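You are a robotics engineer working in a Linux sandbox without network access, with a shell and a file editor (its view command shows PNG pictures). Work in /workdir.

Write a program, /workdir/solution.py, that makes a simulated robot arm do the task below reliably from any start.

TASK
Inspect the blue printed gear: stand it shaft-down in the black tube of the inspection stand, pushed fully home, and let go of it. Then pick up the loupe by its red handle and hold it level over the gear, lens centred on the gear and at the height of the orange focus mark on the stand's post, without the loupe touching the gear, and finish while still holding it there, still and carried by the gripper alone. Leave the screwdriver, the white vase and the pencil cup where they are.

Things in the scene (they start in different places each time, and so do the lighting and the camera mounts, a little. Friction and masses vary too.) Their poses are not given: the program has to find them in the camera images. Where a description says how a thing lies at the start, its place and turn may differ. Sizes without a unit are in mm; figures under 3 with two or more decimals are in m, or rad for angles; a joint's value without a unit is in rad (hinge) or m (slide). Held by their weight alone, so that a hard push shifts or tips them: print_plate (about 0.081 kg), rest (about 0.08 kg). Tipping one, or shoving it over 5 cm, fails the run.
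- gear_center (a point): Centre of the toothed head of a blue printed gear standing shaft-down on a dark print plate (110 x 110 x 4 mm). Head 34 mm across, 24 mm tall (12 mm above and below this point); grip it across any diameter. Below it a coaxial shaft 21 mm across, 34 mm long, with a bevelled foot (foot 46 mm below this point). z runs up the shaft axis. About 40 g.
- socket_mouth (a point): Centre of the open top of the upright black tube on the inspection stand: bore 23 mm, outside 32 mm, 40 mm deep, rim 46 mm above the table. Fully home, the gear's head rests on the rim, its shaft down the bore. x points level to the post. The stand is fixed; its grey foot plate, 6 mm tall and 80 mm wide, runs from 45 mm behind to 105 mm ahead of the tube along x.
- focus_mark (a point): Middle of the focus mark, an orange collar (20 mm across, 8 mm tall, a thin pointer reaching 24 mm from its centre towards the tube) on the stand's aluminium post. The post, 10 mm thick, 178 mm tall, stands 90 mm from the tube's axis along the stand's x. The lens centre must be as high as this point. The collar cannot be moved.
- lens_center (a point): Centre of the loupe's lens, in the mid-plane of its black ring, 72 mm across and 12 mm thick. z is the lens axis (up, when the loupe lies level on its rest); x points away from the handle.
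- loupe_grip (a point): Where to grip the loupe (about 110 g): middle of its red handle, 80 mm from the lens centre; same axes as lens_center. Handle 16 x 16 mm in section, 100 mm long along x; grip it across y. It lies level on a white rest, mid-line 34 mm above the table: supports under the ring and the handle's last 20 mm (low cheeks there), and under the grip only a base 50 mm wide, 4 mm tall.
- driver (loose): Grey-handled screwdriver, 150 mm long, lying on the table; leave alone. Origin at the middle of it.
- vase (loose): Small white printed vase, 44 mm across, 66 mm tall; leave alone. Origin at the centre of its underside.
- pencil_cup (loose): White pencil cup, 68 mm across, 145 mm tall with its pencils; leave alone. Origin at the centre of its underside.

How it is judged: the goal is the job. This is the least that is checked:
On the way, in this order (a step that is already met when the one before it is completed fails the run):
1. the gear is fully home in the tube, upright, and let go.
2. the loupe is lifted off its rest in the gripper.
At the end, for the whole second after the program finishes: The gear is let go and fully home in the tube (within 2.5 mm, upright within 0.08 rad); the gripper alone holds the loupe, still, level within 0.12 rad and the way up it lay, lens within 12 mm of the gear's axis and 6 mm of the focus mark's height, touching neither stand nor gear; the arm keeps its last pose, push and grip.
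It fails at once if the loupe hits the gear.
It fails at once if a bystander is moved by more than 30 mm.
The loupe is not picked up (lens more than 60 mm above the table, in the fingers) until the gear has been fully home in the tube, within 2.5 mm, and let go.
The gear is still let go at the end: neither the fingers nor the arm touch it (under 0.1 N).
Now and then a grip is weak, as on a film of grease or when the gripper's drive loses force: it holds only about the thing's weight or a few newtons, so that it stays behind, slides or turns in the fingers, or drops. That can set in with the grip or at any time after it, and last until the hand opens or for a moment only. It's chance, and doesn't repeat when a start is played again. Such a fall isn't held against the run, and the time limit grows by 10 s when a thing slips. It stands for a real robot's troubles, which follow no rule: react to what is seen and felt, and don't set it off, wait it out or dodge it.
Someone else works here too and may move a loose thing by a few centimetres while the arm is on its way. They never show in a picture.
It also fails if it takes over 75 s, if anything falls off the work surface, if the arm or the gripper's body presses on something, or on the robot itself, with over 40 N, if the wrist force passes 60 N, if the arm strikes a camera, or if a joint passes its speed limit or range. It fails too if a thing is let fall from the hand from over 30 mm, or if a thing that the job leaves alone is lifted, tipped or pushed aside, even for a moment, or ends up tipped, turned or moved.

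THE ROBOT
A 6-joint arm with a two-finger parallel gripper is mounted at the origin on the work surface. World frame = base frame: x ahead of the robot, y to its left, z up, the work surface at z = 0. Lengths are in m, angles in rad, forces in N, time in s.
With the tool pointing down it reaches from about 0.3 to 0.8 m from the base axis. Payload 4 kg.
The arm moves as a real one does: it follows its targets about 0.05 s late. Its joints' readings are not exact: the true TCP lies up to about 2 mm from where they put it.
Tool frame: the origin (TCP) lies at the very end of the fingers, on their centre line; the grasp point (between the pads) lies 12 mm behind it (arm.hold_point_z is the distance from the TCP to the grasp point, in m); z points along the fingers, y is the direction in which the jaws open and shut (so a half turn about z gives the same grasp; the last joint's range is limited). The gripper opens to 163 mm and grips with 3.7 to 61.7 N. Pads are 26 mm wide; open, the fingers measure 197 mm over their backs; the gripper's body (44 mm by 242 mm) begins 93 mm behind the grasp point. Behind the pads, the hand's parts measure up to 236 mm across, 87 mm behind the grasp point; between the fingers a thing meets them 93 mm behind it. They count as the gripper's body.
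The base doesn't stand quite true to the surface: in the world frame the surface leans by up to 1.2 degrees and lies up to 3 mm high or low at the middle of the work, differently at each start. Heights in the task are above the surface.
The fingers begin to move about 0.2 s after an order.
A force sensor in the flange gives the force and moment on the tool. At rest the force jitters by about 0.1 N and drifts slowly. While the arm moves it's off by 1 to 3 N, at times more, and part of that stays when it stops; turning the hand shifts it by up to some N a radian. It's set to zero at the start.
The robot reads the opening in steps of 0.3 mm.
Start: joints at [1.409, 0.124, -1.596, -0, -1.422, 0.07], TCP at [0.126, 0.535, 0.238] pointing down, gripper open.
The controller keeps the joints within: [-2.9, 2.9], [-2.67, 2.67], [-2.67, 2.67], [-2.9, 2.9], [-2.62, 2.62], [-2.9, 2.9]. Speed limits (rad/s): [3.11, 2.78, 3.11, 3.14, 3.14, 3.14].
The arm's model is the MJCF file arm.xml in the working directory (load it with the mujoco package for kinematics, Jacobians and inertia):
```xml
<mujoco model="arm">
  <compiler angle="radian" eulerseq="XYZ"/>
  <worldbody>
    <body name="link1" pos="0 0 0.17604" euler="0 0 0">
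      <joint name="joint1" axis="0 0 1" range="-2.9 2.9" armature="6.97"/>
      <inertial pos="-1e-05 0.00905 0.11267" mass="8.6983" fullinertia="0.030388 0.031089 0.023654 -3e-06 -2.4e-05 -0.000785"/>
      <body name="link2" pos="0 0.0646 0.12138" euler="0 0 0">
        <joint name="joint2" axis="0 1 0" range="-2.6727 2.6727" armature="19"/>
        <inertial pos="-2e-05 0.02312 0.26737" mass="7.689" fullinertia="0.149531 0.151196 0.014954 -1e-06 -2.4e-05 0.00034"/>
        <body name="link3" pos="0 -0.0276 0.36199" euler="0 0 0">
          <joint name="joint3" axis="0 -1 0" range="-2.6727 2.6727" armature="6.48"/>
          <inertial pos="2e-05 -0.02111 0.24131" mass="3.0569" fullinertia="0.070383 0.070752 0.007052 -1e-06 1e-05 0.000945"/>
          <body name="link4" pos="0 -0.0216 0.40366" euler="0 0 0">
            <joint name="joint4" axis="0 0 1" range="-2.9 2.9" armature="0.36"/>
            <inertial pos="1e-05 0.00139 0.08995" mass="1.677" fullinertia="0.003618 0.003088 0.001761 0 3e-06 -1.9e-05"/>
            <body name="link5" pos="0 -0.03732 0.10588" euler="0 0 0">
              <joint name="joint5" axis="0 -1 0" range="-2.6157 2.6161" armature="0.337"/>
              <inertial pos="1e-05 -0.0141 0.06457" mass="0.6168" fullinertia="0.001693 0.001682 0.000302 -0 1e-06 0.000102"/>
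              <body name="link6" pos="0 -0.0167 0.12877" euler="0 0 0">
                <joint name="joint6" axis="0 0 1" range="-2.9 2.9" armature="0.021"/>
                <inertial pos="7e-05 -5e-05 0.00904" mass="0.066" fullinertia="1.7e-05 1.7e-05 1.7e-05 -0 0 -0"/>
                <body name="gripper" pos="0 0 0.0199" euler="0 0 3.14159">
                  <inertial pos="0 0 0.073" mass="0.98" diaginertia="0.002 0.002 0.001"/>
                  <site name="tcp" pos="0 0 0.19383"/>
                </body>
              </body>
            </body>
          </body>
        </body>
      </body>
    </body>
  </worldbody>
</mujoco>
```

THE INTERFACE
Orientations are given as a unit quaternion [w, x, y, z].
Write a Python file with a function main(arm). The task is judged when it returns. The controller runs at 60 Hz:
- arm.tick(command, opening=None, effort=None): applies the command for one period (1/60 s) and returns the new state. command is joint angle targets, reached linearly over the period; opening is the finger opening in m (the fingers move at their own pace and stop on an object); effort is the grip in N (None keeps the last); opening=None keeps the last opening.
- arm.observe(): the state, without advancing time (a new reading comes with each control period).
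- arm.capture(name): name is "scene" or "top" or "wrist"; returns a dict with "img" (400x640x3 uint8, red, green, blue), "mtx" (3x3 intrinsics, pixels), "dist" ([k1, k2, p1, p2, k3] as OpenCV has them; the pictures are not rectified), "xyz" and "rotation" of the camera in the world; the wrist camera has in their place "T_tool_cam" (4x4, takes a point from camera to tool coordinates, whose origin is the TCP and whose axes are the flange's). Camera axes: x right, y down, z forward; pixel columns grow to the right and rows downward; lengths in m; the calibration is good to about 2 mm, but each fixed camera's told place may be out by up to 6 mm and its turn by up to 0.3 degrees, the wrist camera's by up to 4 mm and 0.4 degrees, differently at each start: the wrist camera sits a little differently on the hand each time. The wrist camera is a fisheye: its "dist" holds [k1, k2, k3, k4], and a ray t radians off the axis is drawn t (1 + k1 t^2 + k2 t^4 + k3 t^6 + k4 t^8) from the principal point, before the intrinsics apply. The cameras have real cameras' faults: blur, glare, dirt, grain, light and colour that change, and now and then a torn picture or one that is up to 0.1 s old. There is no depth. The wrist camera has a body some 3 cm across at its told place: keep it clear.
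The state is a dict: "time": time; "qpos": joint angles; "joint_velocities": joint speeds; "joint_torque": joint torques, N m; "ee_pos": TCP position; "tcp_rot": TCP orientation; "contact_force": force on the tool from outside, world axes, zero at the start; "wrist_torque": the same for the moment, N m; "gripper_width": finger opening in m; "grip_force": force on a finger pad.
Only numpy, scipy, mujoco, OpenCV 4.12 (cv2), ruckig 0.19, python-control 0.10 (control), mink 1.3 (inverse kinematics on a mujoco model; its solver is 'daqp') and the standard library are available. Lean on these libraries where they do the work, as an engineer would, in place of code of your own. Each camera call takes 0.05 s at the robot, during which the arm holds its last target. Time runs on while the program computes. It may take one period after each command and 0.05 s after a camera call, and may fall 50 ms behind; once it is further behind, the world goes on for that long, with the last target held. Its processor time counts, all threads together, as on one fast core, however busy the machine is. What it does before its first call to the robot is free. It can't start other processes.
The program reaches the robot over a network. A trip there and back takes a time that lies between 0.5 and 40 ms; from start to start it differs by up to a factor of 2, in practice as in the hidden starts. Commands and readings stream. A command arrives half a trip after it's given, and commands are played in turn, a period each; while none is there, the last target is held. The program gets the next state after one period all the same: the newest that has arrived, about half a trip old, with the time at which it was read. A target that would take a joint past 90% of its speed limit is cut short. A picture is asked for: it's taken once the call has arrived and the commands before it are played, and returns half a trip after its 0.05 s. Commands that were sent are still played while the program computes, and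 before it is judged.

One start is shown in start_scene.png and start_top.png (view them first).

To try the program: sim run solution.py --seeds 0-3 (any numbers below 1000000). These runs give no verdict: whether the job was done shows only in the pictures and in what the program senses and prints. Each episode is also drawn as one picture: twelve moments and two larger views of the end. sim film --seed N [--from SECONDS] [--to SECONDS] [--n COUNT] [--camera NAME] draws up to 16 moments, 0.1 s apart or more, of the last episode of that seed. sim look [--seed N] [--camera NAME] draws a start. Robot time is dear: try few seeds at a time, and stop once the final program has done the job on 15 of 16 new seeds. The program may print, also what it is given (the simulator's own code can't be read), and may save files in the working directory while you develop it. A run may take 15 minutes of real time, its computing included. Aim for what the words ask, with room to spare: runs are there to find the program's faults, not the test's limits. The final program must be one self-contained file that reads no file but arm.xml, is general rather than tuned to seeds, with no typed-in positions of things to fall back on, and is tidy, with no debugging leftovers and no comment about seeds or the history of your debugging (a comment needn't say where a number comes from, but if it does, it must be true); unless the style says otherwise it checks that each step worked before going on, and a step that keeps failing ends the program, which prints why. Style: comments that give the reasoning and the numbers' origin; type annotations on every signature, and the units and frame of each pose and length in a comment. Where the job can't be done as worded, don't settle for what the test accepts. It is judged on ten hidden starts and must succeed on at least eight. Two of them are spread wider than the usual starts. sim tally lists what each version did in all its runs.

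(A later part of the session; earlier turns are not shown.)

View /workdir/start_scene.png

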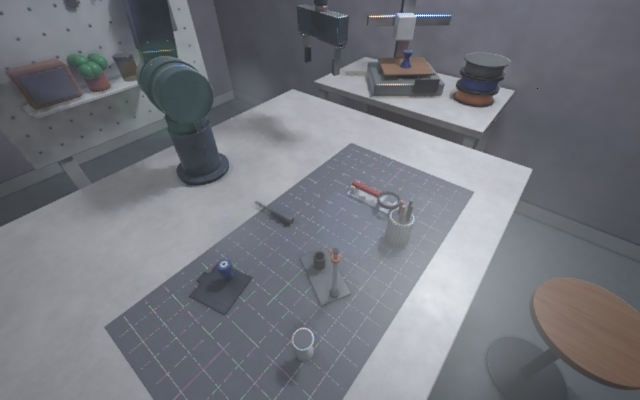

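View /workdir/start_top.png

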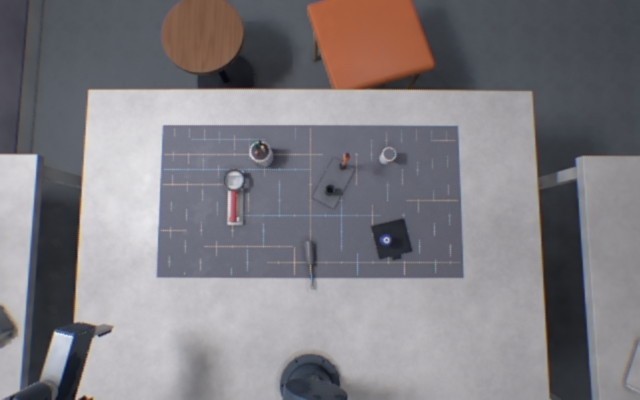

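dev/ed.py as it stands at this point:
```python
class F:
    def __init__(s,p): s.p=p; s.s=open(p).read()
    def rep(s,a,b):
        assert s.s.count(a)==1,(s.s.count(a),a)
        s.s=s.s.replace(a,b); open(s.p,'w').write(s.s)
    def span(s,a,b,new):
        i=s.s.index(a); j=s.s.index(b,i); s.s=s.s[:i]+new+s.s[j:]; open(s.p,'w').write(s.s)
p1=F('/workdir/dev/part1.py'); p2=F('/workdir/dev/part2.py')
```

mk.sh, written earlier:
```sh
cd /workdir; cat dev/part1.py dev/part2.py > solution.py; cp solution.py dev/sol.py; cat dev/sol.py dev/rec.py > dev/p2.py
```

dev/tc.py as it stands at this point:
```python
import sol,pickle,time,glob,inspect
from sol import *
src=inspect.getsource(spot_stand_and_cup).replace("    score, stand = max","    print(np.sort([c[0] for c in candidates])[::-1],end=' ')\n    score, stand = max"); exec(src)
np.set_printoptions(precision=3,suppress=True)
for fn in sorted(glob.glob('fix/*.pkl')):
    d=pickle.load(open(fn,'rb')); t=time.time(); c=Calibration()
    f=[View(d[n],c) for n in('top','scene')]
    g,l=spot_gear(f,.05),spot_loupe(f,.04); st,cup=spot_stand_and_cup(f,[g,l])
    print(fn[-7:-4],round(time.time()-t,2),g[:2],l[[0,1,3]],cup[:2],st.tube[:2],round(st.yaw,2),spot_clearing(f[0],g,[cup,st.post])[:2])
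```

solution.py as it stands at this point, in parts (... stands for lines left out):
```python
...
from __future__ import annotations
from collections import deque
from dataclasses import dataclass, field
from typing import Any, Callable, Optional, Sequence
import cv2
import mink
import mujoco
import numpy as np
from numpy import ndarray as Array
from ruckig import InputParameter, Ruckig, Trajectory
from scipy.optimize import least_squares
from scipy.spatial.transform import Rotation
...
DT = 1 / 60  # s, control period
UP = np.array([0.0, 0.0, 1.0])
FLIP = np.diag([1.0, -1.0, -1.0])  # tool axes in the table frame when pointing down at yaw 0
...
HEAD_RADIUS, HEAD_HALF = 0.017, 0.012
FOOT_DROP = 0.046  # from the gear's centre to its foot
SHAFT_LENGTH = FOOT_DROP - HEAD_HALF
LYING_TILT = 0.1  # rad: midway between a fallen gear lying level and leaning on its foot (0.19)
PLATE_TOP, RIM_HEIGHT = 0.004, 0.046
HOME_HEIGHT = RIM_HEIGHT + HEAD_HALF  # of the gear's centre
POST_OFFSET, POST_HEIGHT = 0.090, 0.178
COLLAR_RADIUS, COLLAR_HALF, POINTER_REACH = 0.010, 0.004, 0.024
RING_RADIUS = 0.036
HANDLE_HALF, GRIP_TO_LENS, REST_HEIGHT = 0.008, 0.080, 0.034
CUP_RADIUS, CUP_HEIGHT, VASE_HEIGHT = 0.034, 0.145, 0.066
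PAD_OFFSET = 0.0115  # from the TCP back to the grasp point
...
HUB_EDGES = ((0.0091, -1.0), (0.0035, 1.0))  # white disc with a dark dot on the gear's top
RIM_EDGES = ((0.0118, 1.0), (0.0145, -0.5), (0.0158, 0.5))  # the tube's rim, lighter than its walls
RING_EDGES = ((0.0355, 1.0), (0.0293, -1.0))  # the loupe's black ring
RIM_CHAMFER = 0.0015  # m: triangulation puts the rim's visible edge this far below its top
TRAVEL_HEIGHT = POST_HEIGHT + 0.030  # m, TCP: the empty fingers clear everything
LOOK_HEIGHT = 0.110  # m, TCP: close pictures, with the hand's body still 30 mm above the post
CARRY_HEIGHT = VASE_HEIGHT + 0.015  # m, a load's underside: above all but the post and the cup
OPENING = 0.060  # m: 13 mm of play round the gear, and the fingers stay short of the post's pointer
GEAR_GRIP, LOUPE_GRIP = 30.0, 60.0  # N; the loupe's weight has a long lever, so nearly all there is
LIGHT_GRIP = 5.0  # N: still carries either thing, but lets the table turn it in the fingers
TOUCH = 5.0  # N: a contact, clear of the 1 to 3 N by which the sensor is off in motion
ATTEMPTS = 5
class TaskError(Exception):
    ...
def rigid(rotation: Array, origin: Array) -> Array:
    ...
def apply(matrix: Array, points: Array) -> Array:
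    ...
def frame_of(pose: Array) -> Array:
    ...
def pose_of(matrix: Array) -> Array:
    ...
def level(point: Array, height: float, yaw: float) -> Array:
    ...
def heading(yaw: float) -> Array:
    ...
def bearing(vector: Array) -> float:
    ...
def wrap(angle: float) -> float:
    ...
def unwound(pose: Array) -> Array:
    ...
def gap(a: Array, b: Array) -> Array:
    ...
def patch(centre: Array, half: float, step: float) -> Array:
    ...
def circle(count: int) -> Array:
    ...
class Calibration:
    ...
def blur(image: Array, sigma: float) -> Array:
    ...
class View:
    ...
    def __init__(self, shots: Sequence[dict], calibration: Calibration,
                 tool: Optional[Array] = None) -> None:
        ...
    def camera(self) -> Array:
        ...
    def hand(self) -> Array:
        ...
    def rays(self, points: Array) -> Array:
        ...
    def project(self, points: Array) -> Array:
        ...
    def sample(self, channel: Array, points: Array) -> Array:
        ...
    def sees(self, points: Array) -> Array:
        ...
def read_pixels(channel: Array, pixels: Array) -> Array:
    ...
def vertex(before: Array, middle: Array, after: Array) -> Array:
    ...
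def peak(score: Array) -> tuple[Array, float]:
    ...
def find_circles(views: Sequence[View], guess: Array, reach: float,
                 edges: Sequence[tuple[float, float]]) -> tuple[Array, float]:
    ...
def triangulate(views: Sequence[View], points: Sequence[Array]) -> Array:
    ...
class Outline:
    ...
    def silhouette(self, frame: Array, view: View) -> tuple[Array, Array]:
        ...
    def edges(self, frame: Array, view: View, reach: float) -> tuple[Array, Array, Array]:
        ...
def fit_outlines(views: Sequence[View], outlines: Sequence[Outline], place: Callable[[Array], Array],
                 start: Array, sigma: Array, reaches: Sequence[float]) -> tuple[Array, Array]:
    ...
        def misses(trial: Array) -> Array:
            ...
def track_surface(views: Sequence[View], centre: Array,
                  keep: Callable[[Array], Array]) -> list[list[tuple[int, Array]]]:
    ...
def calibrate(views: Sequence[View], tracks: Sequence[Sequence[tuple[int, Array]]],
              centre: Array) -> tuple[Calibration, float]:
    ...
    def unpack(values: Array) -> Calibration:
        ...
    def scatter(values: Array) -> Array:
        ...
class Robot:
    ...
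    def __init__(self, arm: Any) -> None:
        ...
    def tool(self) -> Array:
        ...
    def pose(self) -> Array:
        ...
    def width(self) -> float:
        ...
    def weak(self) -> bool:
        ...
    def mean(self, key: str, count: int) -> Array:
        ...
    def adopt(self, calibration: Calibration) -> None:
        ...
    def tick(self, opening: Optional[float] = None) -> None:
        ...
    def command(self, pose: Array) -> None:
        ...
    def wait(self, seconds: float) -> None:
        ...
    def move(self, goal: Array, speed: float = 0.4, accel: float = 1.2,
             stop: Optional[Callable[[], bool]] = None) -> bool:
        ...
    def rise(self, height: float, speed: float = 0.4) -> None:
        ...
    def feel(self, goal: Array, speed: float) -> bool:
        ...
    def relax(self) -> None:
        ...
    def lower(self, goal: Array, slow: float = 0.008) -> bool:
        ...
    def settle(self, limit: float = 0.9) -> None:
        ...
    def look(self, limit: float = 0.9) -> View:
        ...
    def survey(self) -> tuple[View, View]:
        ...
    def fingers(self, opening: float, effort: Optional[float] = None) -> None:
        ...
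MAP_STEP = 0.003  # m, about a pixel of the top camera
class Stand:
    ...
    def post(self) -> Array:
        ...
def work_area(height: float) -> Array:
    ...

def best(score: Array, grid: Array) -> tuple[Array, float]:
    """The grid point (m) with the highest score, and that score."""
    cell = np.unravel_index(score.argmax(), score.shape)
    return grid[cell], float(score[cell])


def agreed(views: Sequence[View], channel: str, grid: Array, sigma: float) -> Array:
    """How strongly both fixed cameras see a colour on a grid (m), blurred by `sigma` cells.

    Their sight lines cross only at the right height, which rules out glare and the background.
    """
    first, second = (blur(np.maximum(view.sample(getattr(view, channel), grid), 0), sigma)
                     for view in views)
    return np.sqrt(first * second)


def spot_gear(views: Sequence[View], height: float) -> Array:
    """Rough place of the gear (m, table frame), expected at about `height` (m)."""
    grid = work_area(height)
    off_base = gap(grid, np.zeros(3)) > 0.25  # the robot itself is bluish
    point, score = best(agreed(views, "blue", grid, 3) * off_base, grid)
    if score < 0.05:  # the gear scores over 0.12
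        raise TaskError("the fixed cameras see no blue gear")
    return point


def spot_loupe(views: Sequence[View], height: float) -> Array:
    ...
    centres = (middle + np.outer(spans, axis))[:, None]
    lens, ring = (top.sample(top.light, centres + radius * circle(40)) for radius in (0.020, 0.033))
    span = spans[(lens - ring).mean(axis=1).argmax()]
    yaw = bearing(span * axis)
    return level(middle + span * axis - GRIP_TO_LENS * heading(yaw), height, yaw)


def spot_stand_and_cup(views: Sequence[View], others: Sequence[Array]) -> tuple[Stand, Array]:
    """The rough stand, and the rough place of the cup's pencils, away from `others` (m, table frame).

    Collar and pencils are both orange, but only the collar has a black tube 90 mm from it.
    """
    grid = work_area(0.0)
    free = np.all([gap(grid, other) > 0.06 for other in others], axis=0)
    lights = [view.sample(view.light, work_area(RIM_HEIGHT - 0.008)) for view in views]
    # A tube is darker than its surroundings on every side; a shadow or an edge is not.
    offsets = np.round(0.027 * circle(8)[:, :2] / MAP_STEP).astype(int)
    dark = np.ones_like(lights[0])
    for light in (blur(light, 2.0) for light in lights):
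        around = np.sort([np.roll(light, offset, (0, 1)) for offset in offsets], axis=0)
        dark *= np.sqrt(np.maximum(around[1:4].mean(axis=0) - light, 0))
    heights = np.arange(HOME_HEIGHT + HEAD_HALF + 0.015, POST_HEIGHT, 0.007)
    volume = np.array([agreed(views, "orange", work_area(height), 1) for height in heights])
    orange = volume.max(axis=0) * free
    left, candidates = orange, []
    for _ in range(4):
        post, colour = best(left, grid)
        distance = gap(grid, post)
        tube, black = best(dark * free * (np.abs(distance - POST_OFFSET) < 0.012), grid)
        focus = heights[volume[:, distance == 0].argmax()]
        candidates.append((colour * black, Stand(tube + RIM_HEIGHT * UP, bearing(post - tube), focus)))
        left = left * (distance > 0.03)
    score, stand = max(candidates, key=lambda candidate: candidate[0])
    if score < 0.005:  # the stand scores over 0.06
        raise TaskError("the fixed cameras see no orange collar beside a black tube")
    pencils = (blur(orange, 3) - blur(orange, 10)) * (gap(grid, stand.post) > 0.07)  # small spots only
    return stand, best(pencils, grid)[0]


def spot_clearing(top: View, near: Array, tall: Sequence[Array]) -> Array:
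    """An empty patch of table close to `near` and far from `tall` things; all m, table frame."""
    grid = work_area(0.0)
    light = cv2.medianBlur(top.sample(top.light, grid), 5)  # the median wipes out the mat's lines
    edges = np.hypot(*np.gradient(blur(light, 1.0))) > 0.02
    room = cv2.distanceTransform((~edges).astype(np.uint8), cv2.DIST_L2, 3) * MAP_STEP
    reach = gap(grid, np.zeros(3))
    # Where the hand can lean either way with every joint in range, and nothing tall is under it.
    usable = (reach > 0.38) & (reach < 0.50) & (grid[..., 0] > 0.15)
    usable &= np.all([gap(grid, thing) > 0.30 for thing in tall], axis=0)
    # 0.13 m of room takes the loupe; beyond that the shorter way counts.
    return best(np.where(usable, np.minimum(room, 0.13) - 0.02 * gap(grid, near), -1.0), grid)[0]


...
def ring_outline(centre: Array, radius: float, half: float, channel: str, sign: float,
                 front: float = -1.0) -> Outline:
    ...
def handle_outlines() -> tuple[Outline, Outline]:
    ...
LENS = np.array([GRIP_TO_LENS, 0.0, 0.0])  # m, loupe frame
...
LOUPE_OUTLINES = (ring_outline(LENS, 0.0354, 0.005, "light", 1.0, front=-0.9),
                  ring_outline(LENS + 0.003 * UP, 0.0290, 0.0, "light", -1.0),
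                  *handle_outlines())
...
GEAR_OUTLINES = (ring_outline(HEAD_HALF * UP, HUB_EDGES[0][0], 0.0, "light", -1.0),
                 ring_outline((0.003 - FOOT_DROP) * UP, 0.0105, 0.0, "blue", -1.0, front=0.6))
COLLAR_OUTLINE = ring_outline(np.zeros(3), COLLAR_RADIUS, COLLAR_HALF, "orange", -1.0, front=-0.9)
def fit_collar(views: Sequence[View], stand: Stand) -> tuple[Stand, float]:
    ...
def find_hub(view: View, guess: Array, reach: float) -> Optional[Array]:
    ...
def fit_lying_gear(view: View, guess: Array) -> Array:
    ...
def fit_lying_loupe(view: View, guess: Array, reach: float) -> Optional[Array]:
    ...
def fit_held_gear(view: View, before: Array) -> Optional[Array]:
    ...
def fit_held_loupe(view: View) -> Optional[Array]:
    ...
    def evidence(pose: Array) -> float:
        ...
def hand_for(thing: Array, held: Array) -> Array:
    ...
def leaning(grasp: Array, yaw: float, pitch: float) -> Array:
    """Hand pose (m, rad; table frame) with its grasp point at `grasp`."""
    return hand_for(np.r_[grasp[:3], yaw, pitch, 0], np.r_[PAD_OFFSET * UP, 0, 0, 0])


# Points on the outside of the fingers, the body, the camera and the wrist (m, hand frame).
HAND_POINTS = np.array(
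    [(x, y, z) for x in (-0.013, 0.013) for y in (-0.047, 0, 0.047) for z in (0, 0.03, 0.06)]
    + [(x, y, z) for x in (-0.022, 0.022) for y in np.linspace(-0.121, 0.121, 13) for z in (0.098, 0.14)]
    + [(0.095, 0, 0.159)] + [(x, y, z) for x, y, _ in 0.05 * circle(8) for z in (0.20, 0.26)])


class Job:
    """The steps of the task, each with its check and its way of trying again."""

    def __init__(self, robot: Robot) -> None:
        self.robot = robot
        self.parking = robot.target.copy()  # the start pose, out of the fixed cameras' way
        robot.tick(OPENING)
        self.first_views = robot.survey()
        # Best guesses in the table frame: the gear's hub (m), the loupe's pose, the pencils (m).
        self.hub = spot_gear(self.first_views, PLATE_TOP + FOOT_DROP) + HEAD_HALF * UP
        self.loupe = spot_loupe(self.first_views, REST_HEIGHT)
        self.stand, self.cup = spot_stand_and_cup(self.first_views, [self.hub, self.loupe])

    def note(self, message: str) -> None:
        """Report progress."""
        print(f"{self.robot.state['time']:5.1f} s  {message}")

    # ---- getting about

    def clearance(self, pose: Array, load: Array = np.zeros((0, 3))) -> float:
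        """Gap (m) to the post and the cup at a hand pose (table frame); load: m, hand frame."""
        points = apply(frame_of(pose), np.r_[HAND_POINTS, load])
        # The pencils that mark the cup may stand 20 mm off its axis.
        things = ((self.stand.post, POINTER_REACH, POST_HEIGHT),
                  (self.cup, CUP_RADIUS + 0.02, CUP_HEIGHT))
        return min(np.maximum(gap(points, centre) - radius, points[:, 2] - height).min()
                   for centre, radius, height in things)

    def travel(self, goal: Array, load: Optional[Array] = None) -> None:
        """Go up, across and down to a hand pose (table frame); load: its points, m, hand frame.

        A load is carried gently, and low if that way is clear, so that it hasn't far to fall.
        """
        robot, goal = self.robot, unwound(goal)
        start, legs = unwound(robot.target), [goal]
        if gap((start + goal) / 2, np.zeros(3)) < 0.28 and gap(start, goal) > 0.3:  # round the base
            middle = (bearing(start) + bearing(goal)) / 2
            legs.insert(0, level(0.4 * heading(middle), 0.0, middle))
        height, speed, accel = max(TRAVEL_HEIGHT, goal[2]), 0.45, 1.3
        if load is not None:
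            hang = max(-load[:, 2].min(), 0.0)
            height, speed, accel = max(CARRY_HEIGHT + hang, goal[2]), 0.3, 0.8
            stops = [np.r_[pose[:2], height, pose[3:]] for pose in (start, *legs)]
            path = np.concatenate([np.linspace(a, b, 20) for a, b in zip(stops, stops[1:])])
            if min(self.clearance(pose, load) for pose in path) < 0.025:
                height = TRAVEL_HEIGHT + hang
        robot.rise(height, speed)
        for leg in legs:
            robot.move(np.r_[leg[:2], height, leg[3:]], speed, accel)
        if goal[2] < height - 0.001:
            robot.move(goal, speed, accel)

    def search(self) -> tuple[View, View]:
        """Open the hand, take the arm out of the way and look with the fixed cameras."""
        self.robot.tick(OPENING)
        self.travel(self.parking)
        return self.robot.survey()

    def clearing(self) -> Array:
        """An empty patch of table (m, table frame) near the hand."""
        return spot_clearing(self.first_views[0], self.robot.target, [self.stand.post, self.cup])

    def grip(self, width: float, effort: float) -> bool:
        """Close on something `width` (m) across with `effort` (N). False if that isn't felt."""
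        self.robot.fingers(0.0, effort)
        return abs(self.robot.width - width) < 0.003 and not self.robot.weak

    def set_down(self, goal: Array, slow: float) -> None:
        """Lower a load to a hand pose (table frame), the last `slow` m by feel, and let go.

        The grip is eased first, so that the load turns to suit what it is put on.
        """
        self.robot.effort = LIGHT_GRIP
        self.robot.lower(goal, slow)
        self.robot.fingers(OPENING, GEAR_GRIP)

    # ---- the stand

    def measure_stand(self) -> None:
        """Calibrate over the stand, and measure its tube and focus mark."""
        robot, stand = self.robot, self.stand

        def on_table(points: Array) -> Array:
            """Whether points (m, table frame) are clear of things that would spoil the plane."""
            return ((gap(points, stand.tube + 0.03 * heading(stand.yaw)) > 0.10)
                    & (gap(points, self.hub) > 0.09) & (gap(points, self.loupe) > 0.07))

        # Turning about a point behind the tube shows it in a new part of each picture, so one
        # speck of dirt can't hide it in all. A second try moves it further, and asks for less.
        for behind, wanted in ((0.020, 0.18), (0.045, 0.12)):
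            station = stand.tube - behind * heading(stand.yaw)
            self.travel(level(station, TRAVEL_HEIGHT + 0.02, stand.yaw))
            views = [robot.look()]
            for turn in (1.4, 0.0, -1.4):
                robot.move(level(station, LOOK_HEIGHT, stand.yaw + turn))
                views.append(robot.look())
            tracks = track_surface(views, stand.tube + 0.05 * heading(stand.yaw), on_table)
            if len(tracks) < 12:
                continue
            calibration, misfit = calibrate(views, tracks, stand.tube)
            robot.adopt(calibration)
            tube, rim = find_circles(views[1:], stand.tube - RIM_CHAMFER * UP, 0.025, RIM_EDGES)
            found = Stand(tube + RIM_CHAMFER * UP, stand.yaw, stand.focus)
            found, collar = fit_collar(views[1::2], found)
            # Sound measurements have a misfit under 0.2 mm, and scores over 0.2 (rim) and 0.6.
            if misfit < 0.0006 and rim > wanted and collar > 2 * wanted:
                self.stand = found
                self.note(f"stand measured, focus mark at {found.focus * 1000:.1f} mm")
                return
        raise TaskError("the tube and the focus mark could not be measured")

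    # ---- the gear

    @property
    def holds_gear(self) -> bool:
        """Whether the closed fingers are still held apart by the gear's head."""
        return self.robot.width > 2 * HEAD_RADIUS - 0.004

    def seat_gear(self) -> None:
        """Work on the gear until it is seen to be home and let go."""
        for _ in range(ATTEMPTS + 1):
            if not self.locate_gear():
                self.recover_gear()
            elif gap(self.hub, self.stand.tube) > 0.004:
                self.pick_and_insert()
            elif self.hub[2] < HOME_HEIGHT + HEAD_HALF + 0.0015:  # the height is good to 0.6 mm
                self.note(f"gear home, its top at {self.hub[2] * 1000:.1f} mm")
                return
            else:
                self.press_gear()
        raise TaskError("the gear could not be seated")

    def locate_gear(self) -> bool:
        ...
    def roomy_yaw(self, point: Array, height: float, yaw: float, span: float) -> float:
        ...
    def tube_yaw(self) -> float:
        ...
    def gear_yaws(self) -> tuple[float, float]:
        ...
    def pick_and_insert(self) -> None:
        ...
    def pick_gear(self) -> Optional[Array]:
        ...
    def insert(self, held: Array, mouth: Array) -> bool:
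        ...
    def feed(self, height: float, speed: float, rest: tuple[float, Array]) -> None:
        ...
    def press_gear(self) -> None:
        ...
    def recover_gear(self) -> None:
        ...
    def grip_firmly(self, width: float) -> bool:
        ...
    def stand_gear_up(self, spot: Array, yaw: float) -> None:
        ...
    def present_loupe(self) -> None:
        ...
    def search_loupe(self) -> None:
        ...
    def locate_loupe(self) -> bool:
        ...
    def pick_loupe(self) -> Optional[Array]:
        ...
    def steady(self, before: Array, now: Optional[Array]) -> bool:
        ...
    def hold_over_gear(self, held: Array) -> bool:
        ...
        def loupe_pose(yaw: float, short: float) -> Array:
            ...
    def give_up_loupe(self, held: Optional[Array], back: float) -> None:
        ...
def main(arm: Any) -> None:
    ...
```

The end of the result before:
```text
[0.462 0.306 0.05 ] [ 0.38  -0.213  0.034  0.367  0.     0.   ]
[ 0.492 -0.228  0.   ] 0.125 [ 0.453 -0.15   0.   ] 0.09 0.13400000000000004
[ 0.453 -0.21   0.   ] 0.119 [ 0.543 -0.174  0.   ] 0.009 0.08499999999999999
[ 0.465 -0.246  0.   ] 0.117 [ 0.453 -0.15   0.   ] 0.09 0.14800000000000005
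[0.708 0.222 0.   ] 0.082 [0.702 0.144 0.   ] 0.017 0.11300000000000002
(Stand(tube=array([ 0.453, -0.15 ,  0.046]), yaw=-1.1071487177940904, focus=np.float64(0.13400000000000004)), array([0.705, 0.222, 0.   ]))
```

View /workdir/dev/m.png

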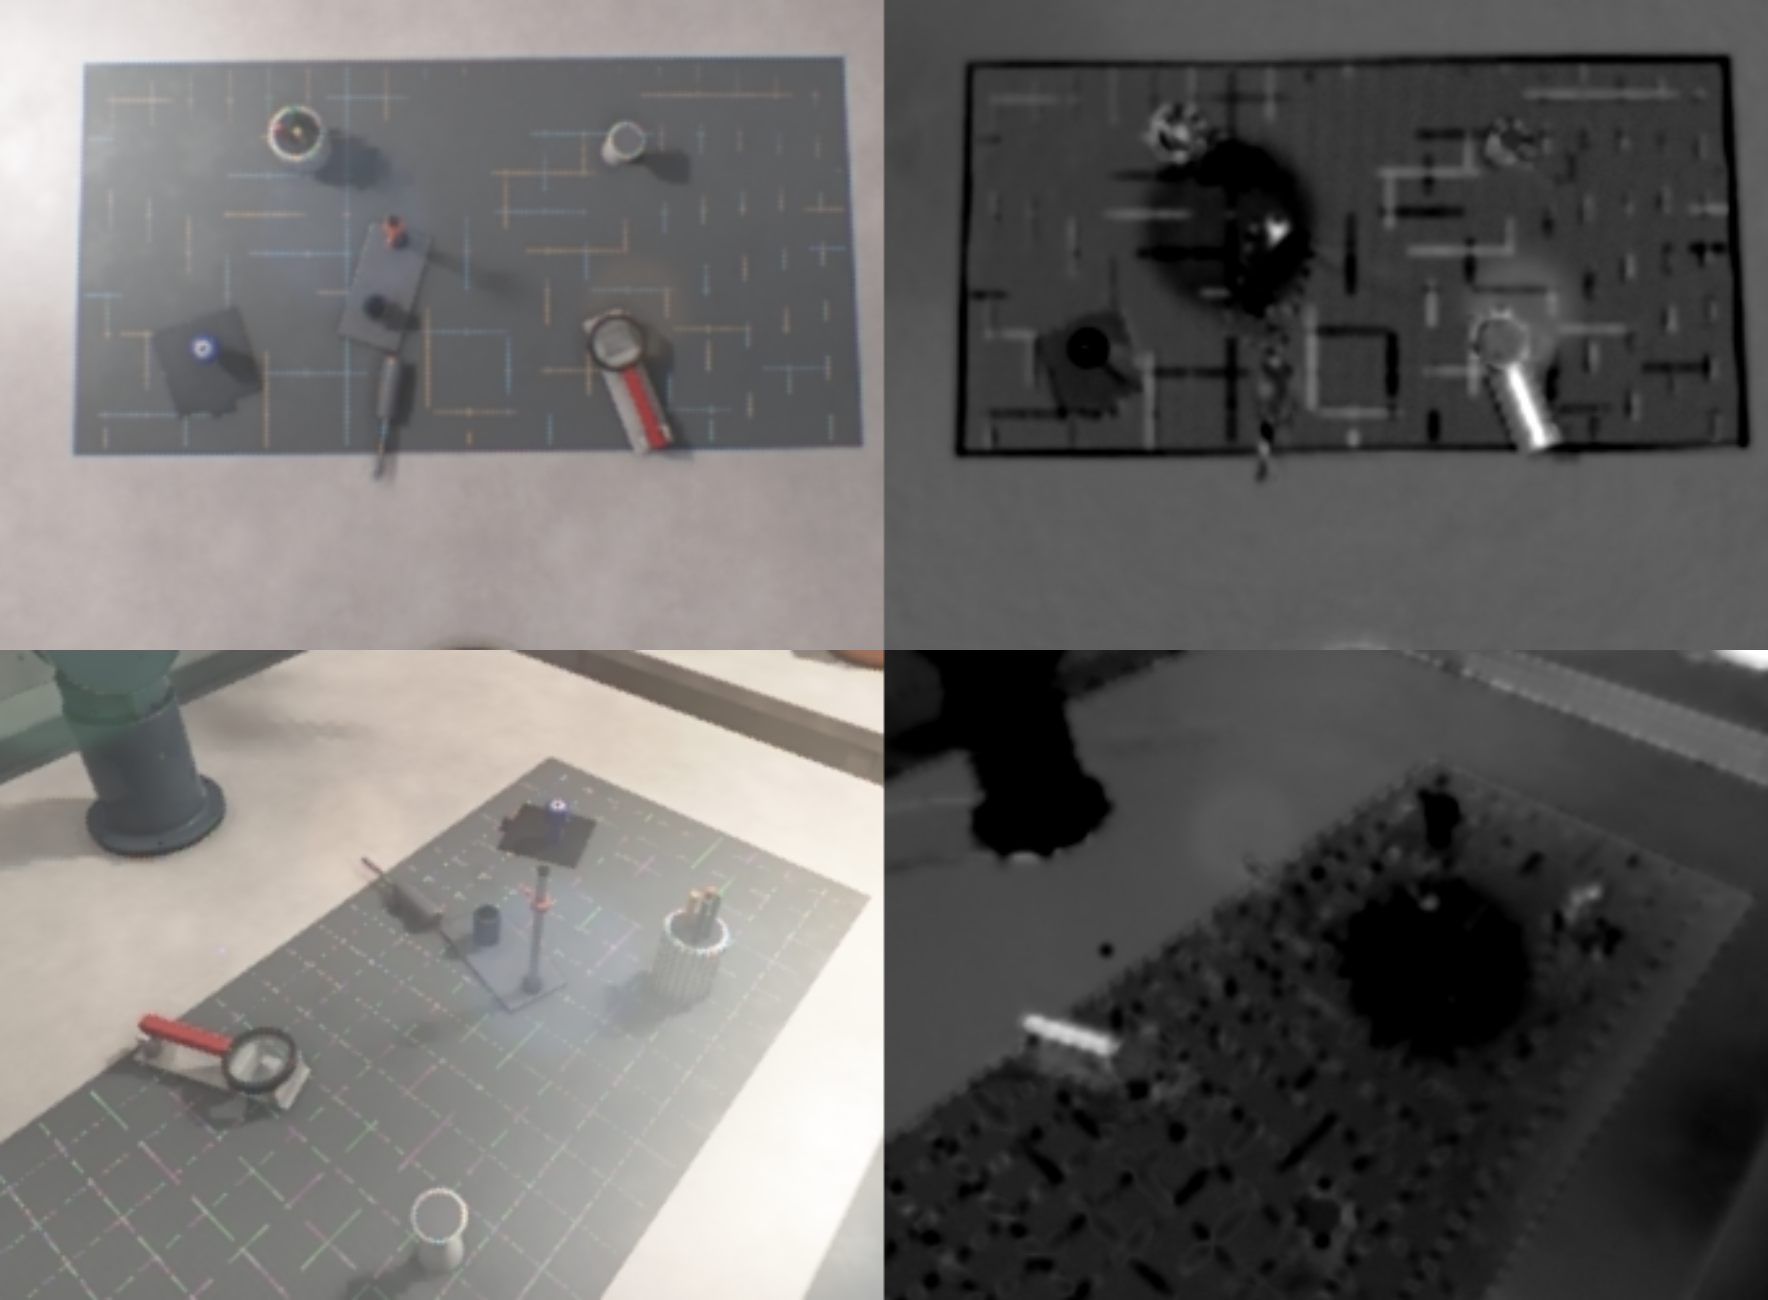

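```bash
cd /workdir/dev; python - <<'E'
from ed import *
p2.span('''    """How strongly both fixed''',"def spot_gear",'''    """How strongly two cameras both see a colour on a grid (m), blurred by `sigma` cells.

    Their sight lines cross only at the right height, which rules out the background. The colour
    is counted from that of the surroundings, because lens flare tints whole patches of a picture.
    """
    plans = [view.sample(getattr(view, channel), grid) for view in views]
    first, second = (blur(np.maximum(plan - cv2.blur(plan, (31, 31)), 0), sigma) for plan in plans)
    return np.sqrt(first * second)


''')
p2.span("def spot_stand_and_cup","    grid = work_area(0.0)",'''def spot_stand(views: Sequence[View], others: Sequence[Array]) -> tuple[float, Stand, Array]:
    """A score, the rough stand and the rough place of the cup's pencils, from two views.

    Nothing is sought near `others`; all places are in m, table frame. Collar and pencils are
    both orange, but only the collar has a black tube 90 mm from it.
    """
''')
p2.rep("    for _ in range(4):\n        post, colour","    for _ in range(8):\n        post, colour")
p2.rep('''    if score < 0.005:  # the stand scores over 0.06
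        raise TaskError("the fixed cameras see no orange collar beside a black tube")
''','')
p2.rep("    return stand, best(pencils","    return score, stand, best(pencils")
p2.rep('''        self.stand, self.cup = spot_stand_and_cup(self.first_views, [self.hub, self.loupe])
''','''        self.others = [self.hub, self.loupe, apply(frame_of(self.loupe), LENS)]  # not the stand
        self.stand_score, self.stand, self.cup = spot_stand(self.first_views, self.others)
''')
p2.span("    def measure_stand","    # ---- the gear",'''    def measure_stand(self) -> None:
        """Calibrate over the stand, and measure its tube and focus mark."""
        # A doubtful first guess isn't worth descending on: it may be the cup.
        if self.stand_score > 0.04 and self.inspect_stand(0.020, 0.18):
            return
        # Glare or dirt may have blinded a fixed camera, so pair each with the wrist camera,
        # leaning outwards to take in the whole table.
        self.note("looking for the stand again")
        self.travel(np.array([0.42, 0.0, TRAVEL_HEIGHT + 0.05, 0.0, -0.5, 0.0]))
        overview = self.robot.look()
        score, self.stand, self.cup = max(
            (spot_stand((view, overview), self.others) for view in self.first_views),
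            key=lambda found: found[0])
        if score < 0.02 or not self.inspect_stand(0.045, 0.12):
            raise TaskError("the tube and the focus mark could not be measured")

    def inspect_stand(self, behind: float, wanted: float) -> bool:
        """One try at measuring the stand; the rim must score more than `wanted`.

        The hand turns about a point `behind` (m) the tube. That shows the tube in a new part of
        each picture, so one speck of dirt can't hide it in all.
        """
        robot, stand = self.robot, self.stand

        def on_table(points: Array) -> Array:
            """Whether points (m, table frame) are clear of things that would spoil the plane."""
            return ((gap(points, stand.tube + 0.03 * heading(stand.yaw)) > 0.10)
                    & (gap(points, self.hub) > 0.09) & (gap(points, self.loupe) > 0.07))

        station = stand.tube - behind * heading(stand.yaw)
        self.travel(level(station, TRAVEL_HEIGHT + 0.02, stand.yaw))
        views = [robot.look()]
        for turn in (1.4, 0.0, -1.4):
            robot.move(level(station, LOOK_HEIGHT, stand.yaw + turn))
            views.append(robot.look())
        tracks = track_surface(views, stand.tube + 0.05 * heading(stand.yaw), on_table)
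        if len(tracks) < 12:
            return False
        calibration, misfit = calibrate(views, tracks, stand.tube)
        robot.adopt(calibration)
        tube, rim = find_circles(views[1:], stand.tube - RIM_CHAMFER * UP, 0.025, RIM_EDGES)
        found, collar = fit_collar(views[1::2], Stand(tube + RIM_CHAMFER * UP, stand.yaw, stand.focus))
        # Sound measurements have a misfit under 0.2 mm, and scores over 0.2 (rim) and 0.6 (collar).
        if misfit > 0.0006 or rim < wanted or collar < 2 * wanted:
            return False
        self.stand = found
        self.note(f"stand measured, focus mark at {found.focus * 1000:.1f} mm")
        return True

''')
E
sh mk.sh; python - <<'E'
import pickle,glob,os
for f in glob.glob('a/*.pkl')+glob.glob('b/*.pkl'):
    d=pickle.load(open(f,'rb')); n='fix/'+os.path.basename(f)
    if not os.path.exists(n): pickle.dump(dict(top=d['fixed'][:3],scene=d['fixed'][3:6]),open(n,'wb'))
E
cat > tc.py <<'E'
import sol,pickle,time,glob,inspect
from sol import *
src=inspect.getsource(spot_stand).replace("    score, stand = max","    top=max(candidates,key=lambda c:c[0]); print(np.array([top[0],max(c[0] for c in candidates if gap(c[1].tube,top[1].tube)>.02)]),end=' ')\n    score, stand = max"); exec(src)
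np.set_printoptions(precision=3,suppress=True)
for fn in sorted(glob.glob('fix/*.pkl')):
    d=pickle.load(open(fn,'rb')); t=time.time(); c=Calibration()
    f=[View(d[n],c) for n in('top','scene')]
    g,l=spot_gear(f,.05),spot_loupe(f,.034); sc,st,cup=spot_stand(f,[g,l,apply(frame_of(l),LENS)]); t=time.time()-t
    G=work_area(.05); b=agreed(f,'blue',G,3)*(gap(G,np.zeros(3))>.25); G2=work_area(.042); r=blur(agreed(f,'red',G2,1),7)
    print(fn[-8:-4],round(t,2),g[:2],l[[0,1,3]],cup[:2],st.tube[:2],round(st.yaw,2),np.array([b.max(),b[gap(G,g)>.06].max(),r.max(),r[gap(G,l)>.11].max()]))
E
python tc.py
```

```text
[0.075 0.025] s000 0.55 [ 0.45  -0.153] [ 0.456 -0.185  0.088] [0.693 0.213] [0.561 0.039] -0.41 [0.103 0.097 0.15  0.012]
[0.204 0.012] s001 0.36 [0.636 0.255] [ 0.531 -0.246 -0.084] [0.759 0.249] [ 0.618 -0.036] 0.45 [0.178 0.086 0.091 0.024]
[0.291 0.031] s002 0.28 [ 0.549 -0.306] [0.486 0.25  0.207] [0.732 0.18 ] [ 0.621 -0.048] -0.4 [0.196 0.089 0.128 0.026]
[0.314 0.031] s003 0.28 [0.573 0.315] [ 0.426 -0.353  0.203] [0.753 0.24 ] [0.51  0.033] 0.07 [0.194 0.113 0.175 0.027]
[0.228 0.009] s004 0.38 [ 0.591 -0.324] [0.428 0.17  0.052] [0.756 0.198] [0.597 0.084] -0.43 [0.175 0.113 0.153 0.024]
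[0.307 0.029] s005 0.33 [ 0.591 -0.369] [0.514 0.241 0.262] [0.747 0.165] [ 0.519 -0.087] -0.21 [0.183 0.083 0.12  0.034]
[0.179 0.014] s006 0.28 [0.636 0.294] [ 0.435 -0.395  0.227] [0.786 0.219] [ 0.456 -0.075] -0.13 [0.204 0.107 0.157 0.034]
[0.16  0.026] s007 0.27 [ 0.561 -0.165] [0.413 0.354 0.285] [0.744 0.195] [0.567 0.129] -0.29 [0.184 0.122 0.153 0.03 ]
[0.304 0.018] s008 0.28 [0.633 0.165] [ 0.453 -0.264  0.188] [0.726 0.234] [ 0.534 -0.006] 0.28 [0.167 0.102 0.167 0.026]
[0.235 0.027] s009 0.36 [0.573 0.141] [ 0.428 -0.276  0.546] [0.765 0.219] [0.612 0.006] 0.23 [0.188 0.092 0.143 0.016]
[0.259 0.037] s010 0.35 [0.591 0.252] [ 0.479 -0.309  0.293] [0.765 0.231] [0.567 0.009] -0.37 [0.176 0.1   0.144 0.021]
[0.096 0.01 ] s011 0.35 [0.51  0.348] [ 0.399 -0.314 -0.796] [0.678 0.201] [ 0.414 -0.117] -0.39 [0.201 0.053 0.084 0.032]
[0.172 0.013] s012 0.32 [0.444 0.273] [ 0.482 -0.209  0.19 ] [0.801 0.222] [0.546 0.063] -0.32 [0.192 0.093 0.112 0.033]
[0.173 0.031] s013 0.28 [ 0.492 -0.156] [0.41  0.238 0.569] [0.738 0.201] [0.534 0.045] -0.24 [0.154 0.092 0.136 0.026]
[0.315 0.034] s014 0.3 [0.408 0.213] [ 0.514 -0.314 -0.001] [0.795 0.213] [0.624 0.039] 0.34 [0.233 0.107 0.163 0.038]
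[0.239 0.022] s015 0.29 [ 0.507 -0.165] [ 0.554  0.28  -0.061] [0.738 0.222] [ 0.603 -0.003] -0.45 [0.156 0.113 0.136 0.025]
[0.126 0.006] s016 0.28 [ 0.456 -0.255] [0.514 0.089 0.512] [0.735 0.234] [ 0.534 -0.108] -0.17 [0.159 0.106 0.15  0.025]
[0.229 0.031] s017 0.41 [0.456 0.348] [ 0.494 -0.259  0.466] [0.765 0.183] [ 0.54  -0.108] -0.14 [0.183 0.081 0.08  0.02 ]
[0.201 0.02 ] s018 0.53 [0.429 0.243] [ 0.405 -0.38  -0.253] [0.741 0.204] [0.6   0.075] -0.43 [0.179 0.095 0.11  0.026]
[0.168 0.04 ] s019 0.56 [ 0.531 -0.291] [0.355 0.331 0.143] [0.738 0.18 ] [0.444 0.048] -0.46 [0.171 0.113 0.145 0.026]
[0.279 0.008] s020 0.43 [ 0.537 -0.162] [ 0.346  0.39  -0.224] [0.711 0.237] [0.522 0.027] 0.03 [0.179 0.111 0.129 0.023]
[0.116 0.053] s021 0.35 [ 0.615 -0.192] [0.506 0.243 0.528] [0.132 0.018] [0.558 0.096] -0.42 [0.102 0.079 0.119 0.014]
[0.262 0.017] s022 0.39 [0.561 0.309] [ 0.529 -0.257  0.236] [0.747 0.201] [ 0.576 -0.03 ] 0.1 [0.206 0.117 0.165 0.03 ]
[0.246 0.034] s023 0.28 [0.438 0.324] [ 0.392 -0.275  0.146] [0.756 0.207] [ 0.543 -0.078] -0.4 [0.274 0.106 0.152 0.032]
[0.307 0.026] s024 0.28 [0.468 0.366] [ 0.377 -0.287 -0.192] [0.729 0.234] [0.444 0.048] 0.04 [0.169 0.112 0.125 0.018]
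[0.164 0.013] s025 0.27 [ 0.609 -0.321] [ 0.44   0.205 -0.34 ] [0.75  0.198] [ 0.438 -0.15 ] -0.1 [0.123 0.108 0.146 0.018]
[0.265 0.036] s026 0.28 [0.456 0.198] [ 0.381 -0.298 -0.149] [0.741 0.219] [ 0.603 -0.084] 0.2 [0.182 0.095 0.13  0.025]
[0.325 0.028] s027 0.28 [0.519 0.336] [ 0.321 -0.293  0.02 ] [0.75  0.168] [ 0.606 -0.096] -0.2 [0.225 0.12  0.17  0.043]
[0.165 0.018] s030 0.27 [0.606 0.297] [ 0.533 -0.219  0.509] [0.714 0.183] [0.459 0.102] 0.11 [0.2   0.089 0.162 0.038]
[0.185 0.03 ] s031 0.27 [0.543 0.153] [ 0.379 -0.247 -0.384] [0.762 0.147] [ 0.573 -0.012] -0.03 [0.202 0.081 0.11  0.022]
[0.208 0.024] s032 0.28 [ 0.615 -0.135] [ 0.567  0.241 -0.135] [0.759 0.222] [0.468 0.018] -0.14 [0.141 0.069 0.074 0.025]
[0.205 0.013] s033 0.28 [ 0.495 -0.213] [ 0.46   0.303 -0.205] [0.768 0.183] [0.465 0.069] -0.27 [0.126 0.09  0.125 0.021]
[0.029 0.017] 1007 0.26 [ 0.39  -0.246] [ 0.38  -0.213  0.367] [0.126 0.027] [0.501 0.108] -0.2 [0.09  0.089 0.139 0.012]
```

```bash
cd /workdir/dev; python - <<'E'
from ed import *
p2.span('def agreed',"def spot_gear",'''def agreed(views: Sequence[View], channel: str, grid: Array, sigma: float, local: bool = False) -> Array:
    """How strongly two cameras both see a colour on a grid (m), blurred by `sigma` cells.

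    Their sight lines cross only at the right height, which rules out the background. With
    `local`, the colour is counted from the median of the 45 mm around: lens flare tints whole
    patches of a picture, and would drown a small thing.
    """
    plans = [view.sample(getattr(view, channel), grid) for view in views]
    if local:
        plans = [plan - cv2.resize(cv2.medianBlur(plan[1::3, 1::3].copy(), 5), plan.shape[::-1])
                 for plan in plans]
    first, second = (blur(np.maximum(plan, 0), sigma) for plan in plans)
    return np.sqrt(first * second)


''')
p2.rep('work_area(height), 1) for height in heights','work_area(height), 1, local=True) for height in heights')
p2.rep('''for other in others], axis=0)
''','''for other in others], axis=0)
    free &= gap(grid, np.zeros(3)) > 0.25  # nor at the robot's base
''')
E
sh mk.sh; python tc.py
```

```text
[0.066 0.013] s000 0.41 [0.471 0.306] [ 0.456 -0.185  0.088] [0.702 0.216] [0.561 0.039] -0.41 [0.126 0.033 0.194 0.002]
[0.184 0.003] s001 0.33 [0.636 0.255] [ 0.531 -0.246 -0.084] [0.759 0.249] [ 0.618 -0.036] 0.45 [0.257 0.03  0.121 0.003]
[0.276 0.011] s002 0.26 [ 0.549 -0.306] [0.486 0.25  0.207] [0.729 0.18 ] [ 0.621 -0.048] -0.43 [0.285 0.066 0.173 0.003]
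[0.301 0.007] s003 0.33 [0.573 0.315] [ 0.426 -0.353  0.203] [0.753 0.24 ] [0.51  0.033] 0.07 [0.26  0.048 0.213 0.008]
[0.225 0.009] s004 0.34 [ 0.591 -0.324] [0.428 0.17  0.052] [0.759 0.201] [0.597 0.084] -0.43 [0.22  0.036 0.202 0.018]
[0.289 0.02 ] s005 0.33 [ 0.594 -0.372] [0.514 0.241 0.262] [0.744 0.165] [ 0.519 -0.087] -0.21 [0.264 0.045 0.175 0.006]
[0.159 0.014] s006 0.34 [0.636 0.294] [ 0.435 -0.395  0.227] [0.786 0.219] [ 0.456 -0.075] -0.13 [0.273 0.043 0.201 0.012]
[0.144 0.014] s007 0.34 [ 0.561 -0.165] [0.413 0.354 0.285] [0.741 0.195] [0.567 0.129] -0.29 [0.266 0.041 0.247 0.003]
[0.271 0.005] s008 0.34 [0.633 0.165] [ 0.453 -0.264  0.188] [0.723 0.231] [ 0.534 -0.006] 0.28 [0.24  0.045 0.211 0.005]
[0.224 0.019] s009 0.33 [0.573 0.141] [ 0.428 -0.276  0.546] [0.765 0.222] [0.612 0.006] 0.23 [0.272 0.06  0.205 0.008]
[0.246 0.029] s010 0.33 [0.591 0.252] [ 0.479 -0.309  0.293] [0.765 0.234] [0.567 0.009] -0.36 [0.245 0.047 0.177 0.009]
[0.091 0.007] s011 0.26 [0.507 0.348] [ 0.399 -0.314 -0.796] [0.675 0.204] [ 0.414 -0.117] -0.39 [0.288 0.043 0.106 0.014]
[0.158 0.006] s012 0.26 [0.444 0.273] [ 0.482 -0.209  0.19 ] [0.801 0.225] [0.546 0.063] -0.31 [0.286 0.039 0.162 0.006]
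[0.162 0.009] s013 0.27 [ 0.492 -0.153] [0.41  0.238 0.569] [0.738 0.198] [0.534 0.045] -0.23 [0.219 0.053 0.196 0.004]
[0.277 0.018] s014 0.28 [0.408 0.213] [ 0.514 -0.314 -0.001] [0.792 0.213] [0.624 0.039] 0.34 [0.316 0.033 0.21  0.004]
[0.229 0.016] s015 0.28 [ 0.504 -0.165] [ 0.554  0.28  -0.061] [0.735 0.222] [ 0.603 -0.003] -0.45 [0.218 0.032 0.211 0.013]
[0.117 0.003] s016 0.33 [ 0.456 -0.255] [0.514 0.089 0.512] [0.738 0.234] [ 0.534 -0.108] -0.17 [0.216 0.038 0.22  0.003]
[0.219 0.018] s017 0.36 [0.456 0.348] [ 0.494 -0.259  0.466] [0.765 0.183] [ 0.54  -0.108] -0.14 [0.243 0.031 0.132 0.007]
[0.18  0.018] s018 0.37 [0.429 0.243] [ 0.405 -0.38  -0.253] [0.741 0.204] [0.6   0.075] -0.42 [0.249 0.049 0.129 0.004]
[0.155 0.019] s019 0.39 [ 0.531 -0.291] [0.355 0.331 0.143] [0.738 0.18 ] [0.444 0.048] -0.46 [0.221 0.035 0.213 0.016]
[0.264 0.005] s020 0.39 [ 0.537 -0.162] [ 0.346  0.39  -0.224] [0.711 0.234] [0.522 0.027] 0.03 [0.24  0.048 0.192 0.007]
[0.106 0.009] s021 0.38 [ 0.615 -0.189] [0.506 0.243 0.528] [0.774 0.159] [0.558 0.096] -0.42 [0.168 0.046 0.168 0.004]
[0.252 0.016] s022 0.38 [0.561 0.309] [ 0.529 -0.257  0.236] [0.747 0.201] [ 0.576 -0.03 ] 0.1 [0.276 0.052 0.203 0.004]
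[0.232 0.012] s023 0.39 [0.438 0.324] [ 0.392 -0.275  0.146] [0.753 0.207] [ 0.543 -0.078] -0.4 [0.412 0.062 0.197 0.002]
[0.274 0.006] s024 0.38 [0.468 0.366] [ 0.377 -0.287 -0.192] [0.732 0.234] [0.444 0.048] 0.04 [0.239 0.028 0.168 0.002]
[0.151 0.009] s025 0.38 [ 0.609 -0.321] [ 0.44   0.205 -0.34 ] [0.75  0.201] [ 0.438 -0.15 ] -0.1 [0.16  0.026 0.193 0.006]
[0.253 0.011] s026 0.4 [0.456 0.198] [ 0.381 -0.298 -0.149] [0.744 0.219] [ 0.603 -0.084] 0.2 [0.261 0.037 0.164 0.005]
[0.316 0.021] s027 0.39 [0.519 0.336] [ 0.321 -0.293  0.02 ] [0.75  0.168] [ 0.606 -0.096] -0.2 [0.317 0.047 0.225 0.006]
[0.145 0.011] s030 0.39 [0.606 0.297] [ 0.533 -0.219  0.509] [0.714 0.183] [0.459 0.102] 0.11 [0.286 0.048 0.221 0.011]
[0.175 0.005] s031 0.38 [0.543 0.153] [ 0.379 -0.247 -0.384] [0.759 0.144] [ 0.573 -0.012] 0.0 [0.305 0.048 0.159 0.008]
[0.193 0.017] s032 0.38 [ 0.615 -0.135] [ 0.567  0.241 -0.135] [0.759 0.222] [0.468 0.018] -0.14 [0.197 0.047 0.123 0.011]
[0.192 0.012] s033 0.38 [ 0.495 -0.213] [ 0.46   0.303 -0.205] [0.771 0.183] [0.465 0.069] -0.24 [0.188 0.038 0.177 0.01 ]
[0.027 0.004] 1007 0.34 [0.462 0.306] [ 0.38  -0.213  0.367] [0.705 0.225] [0.501 0.108] -0.2 [0.125 0.068 0.199 0.026]
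```

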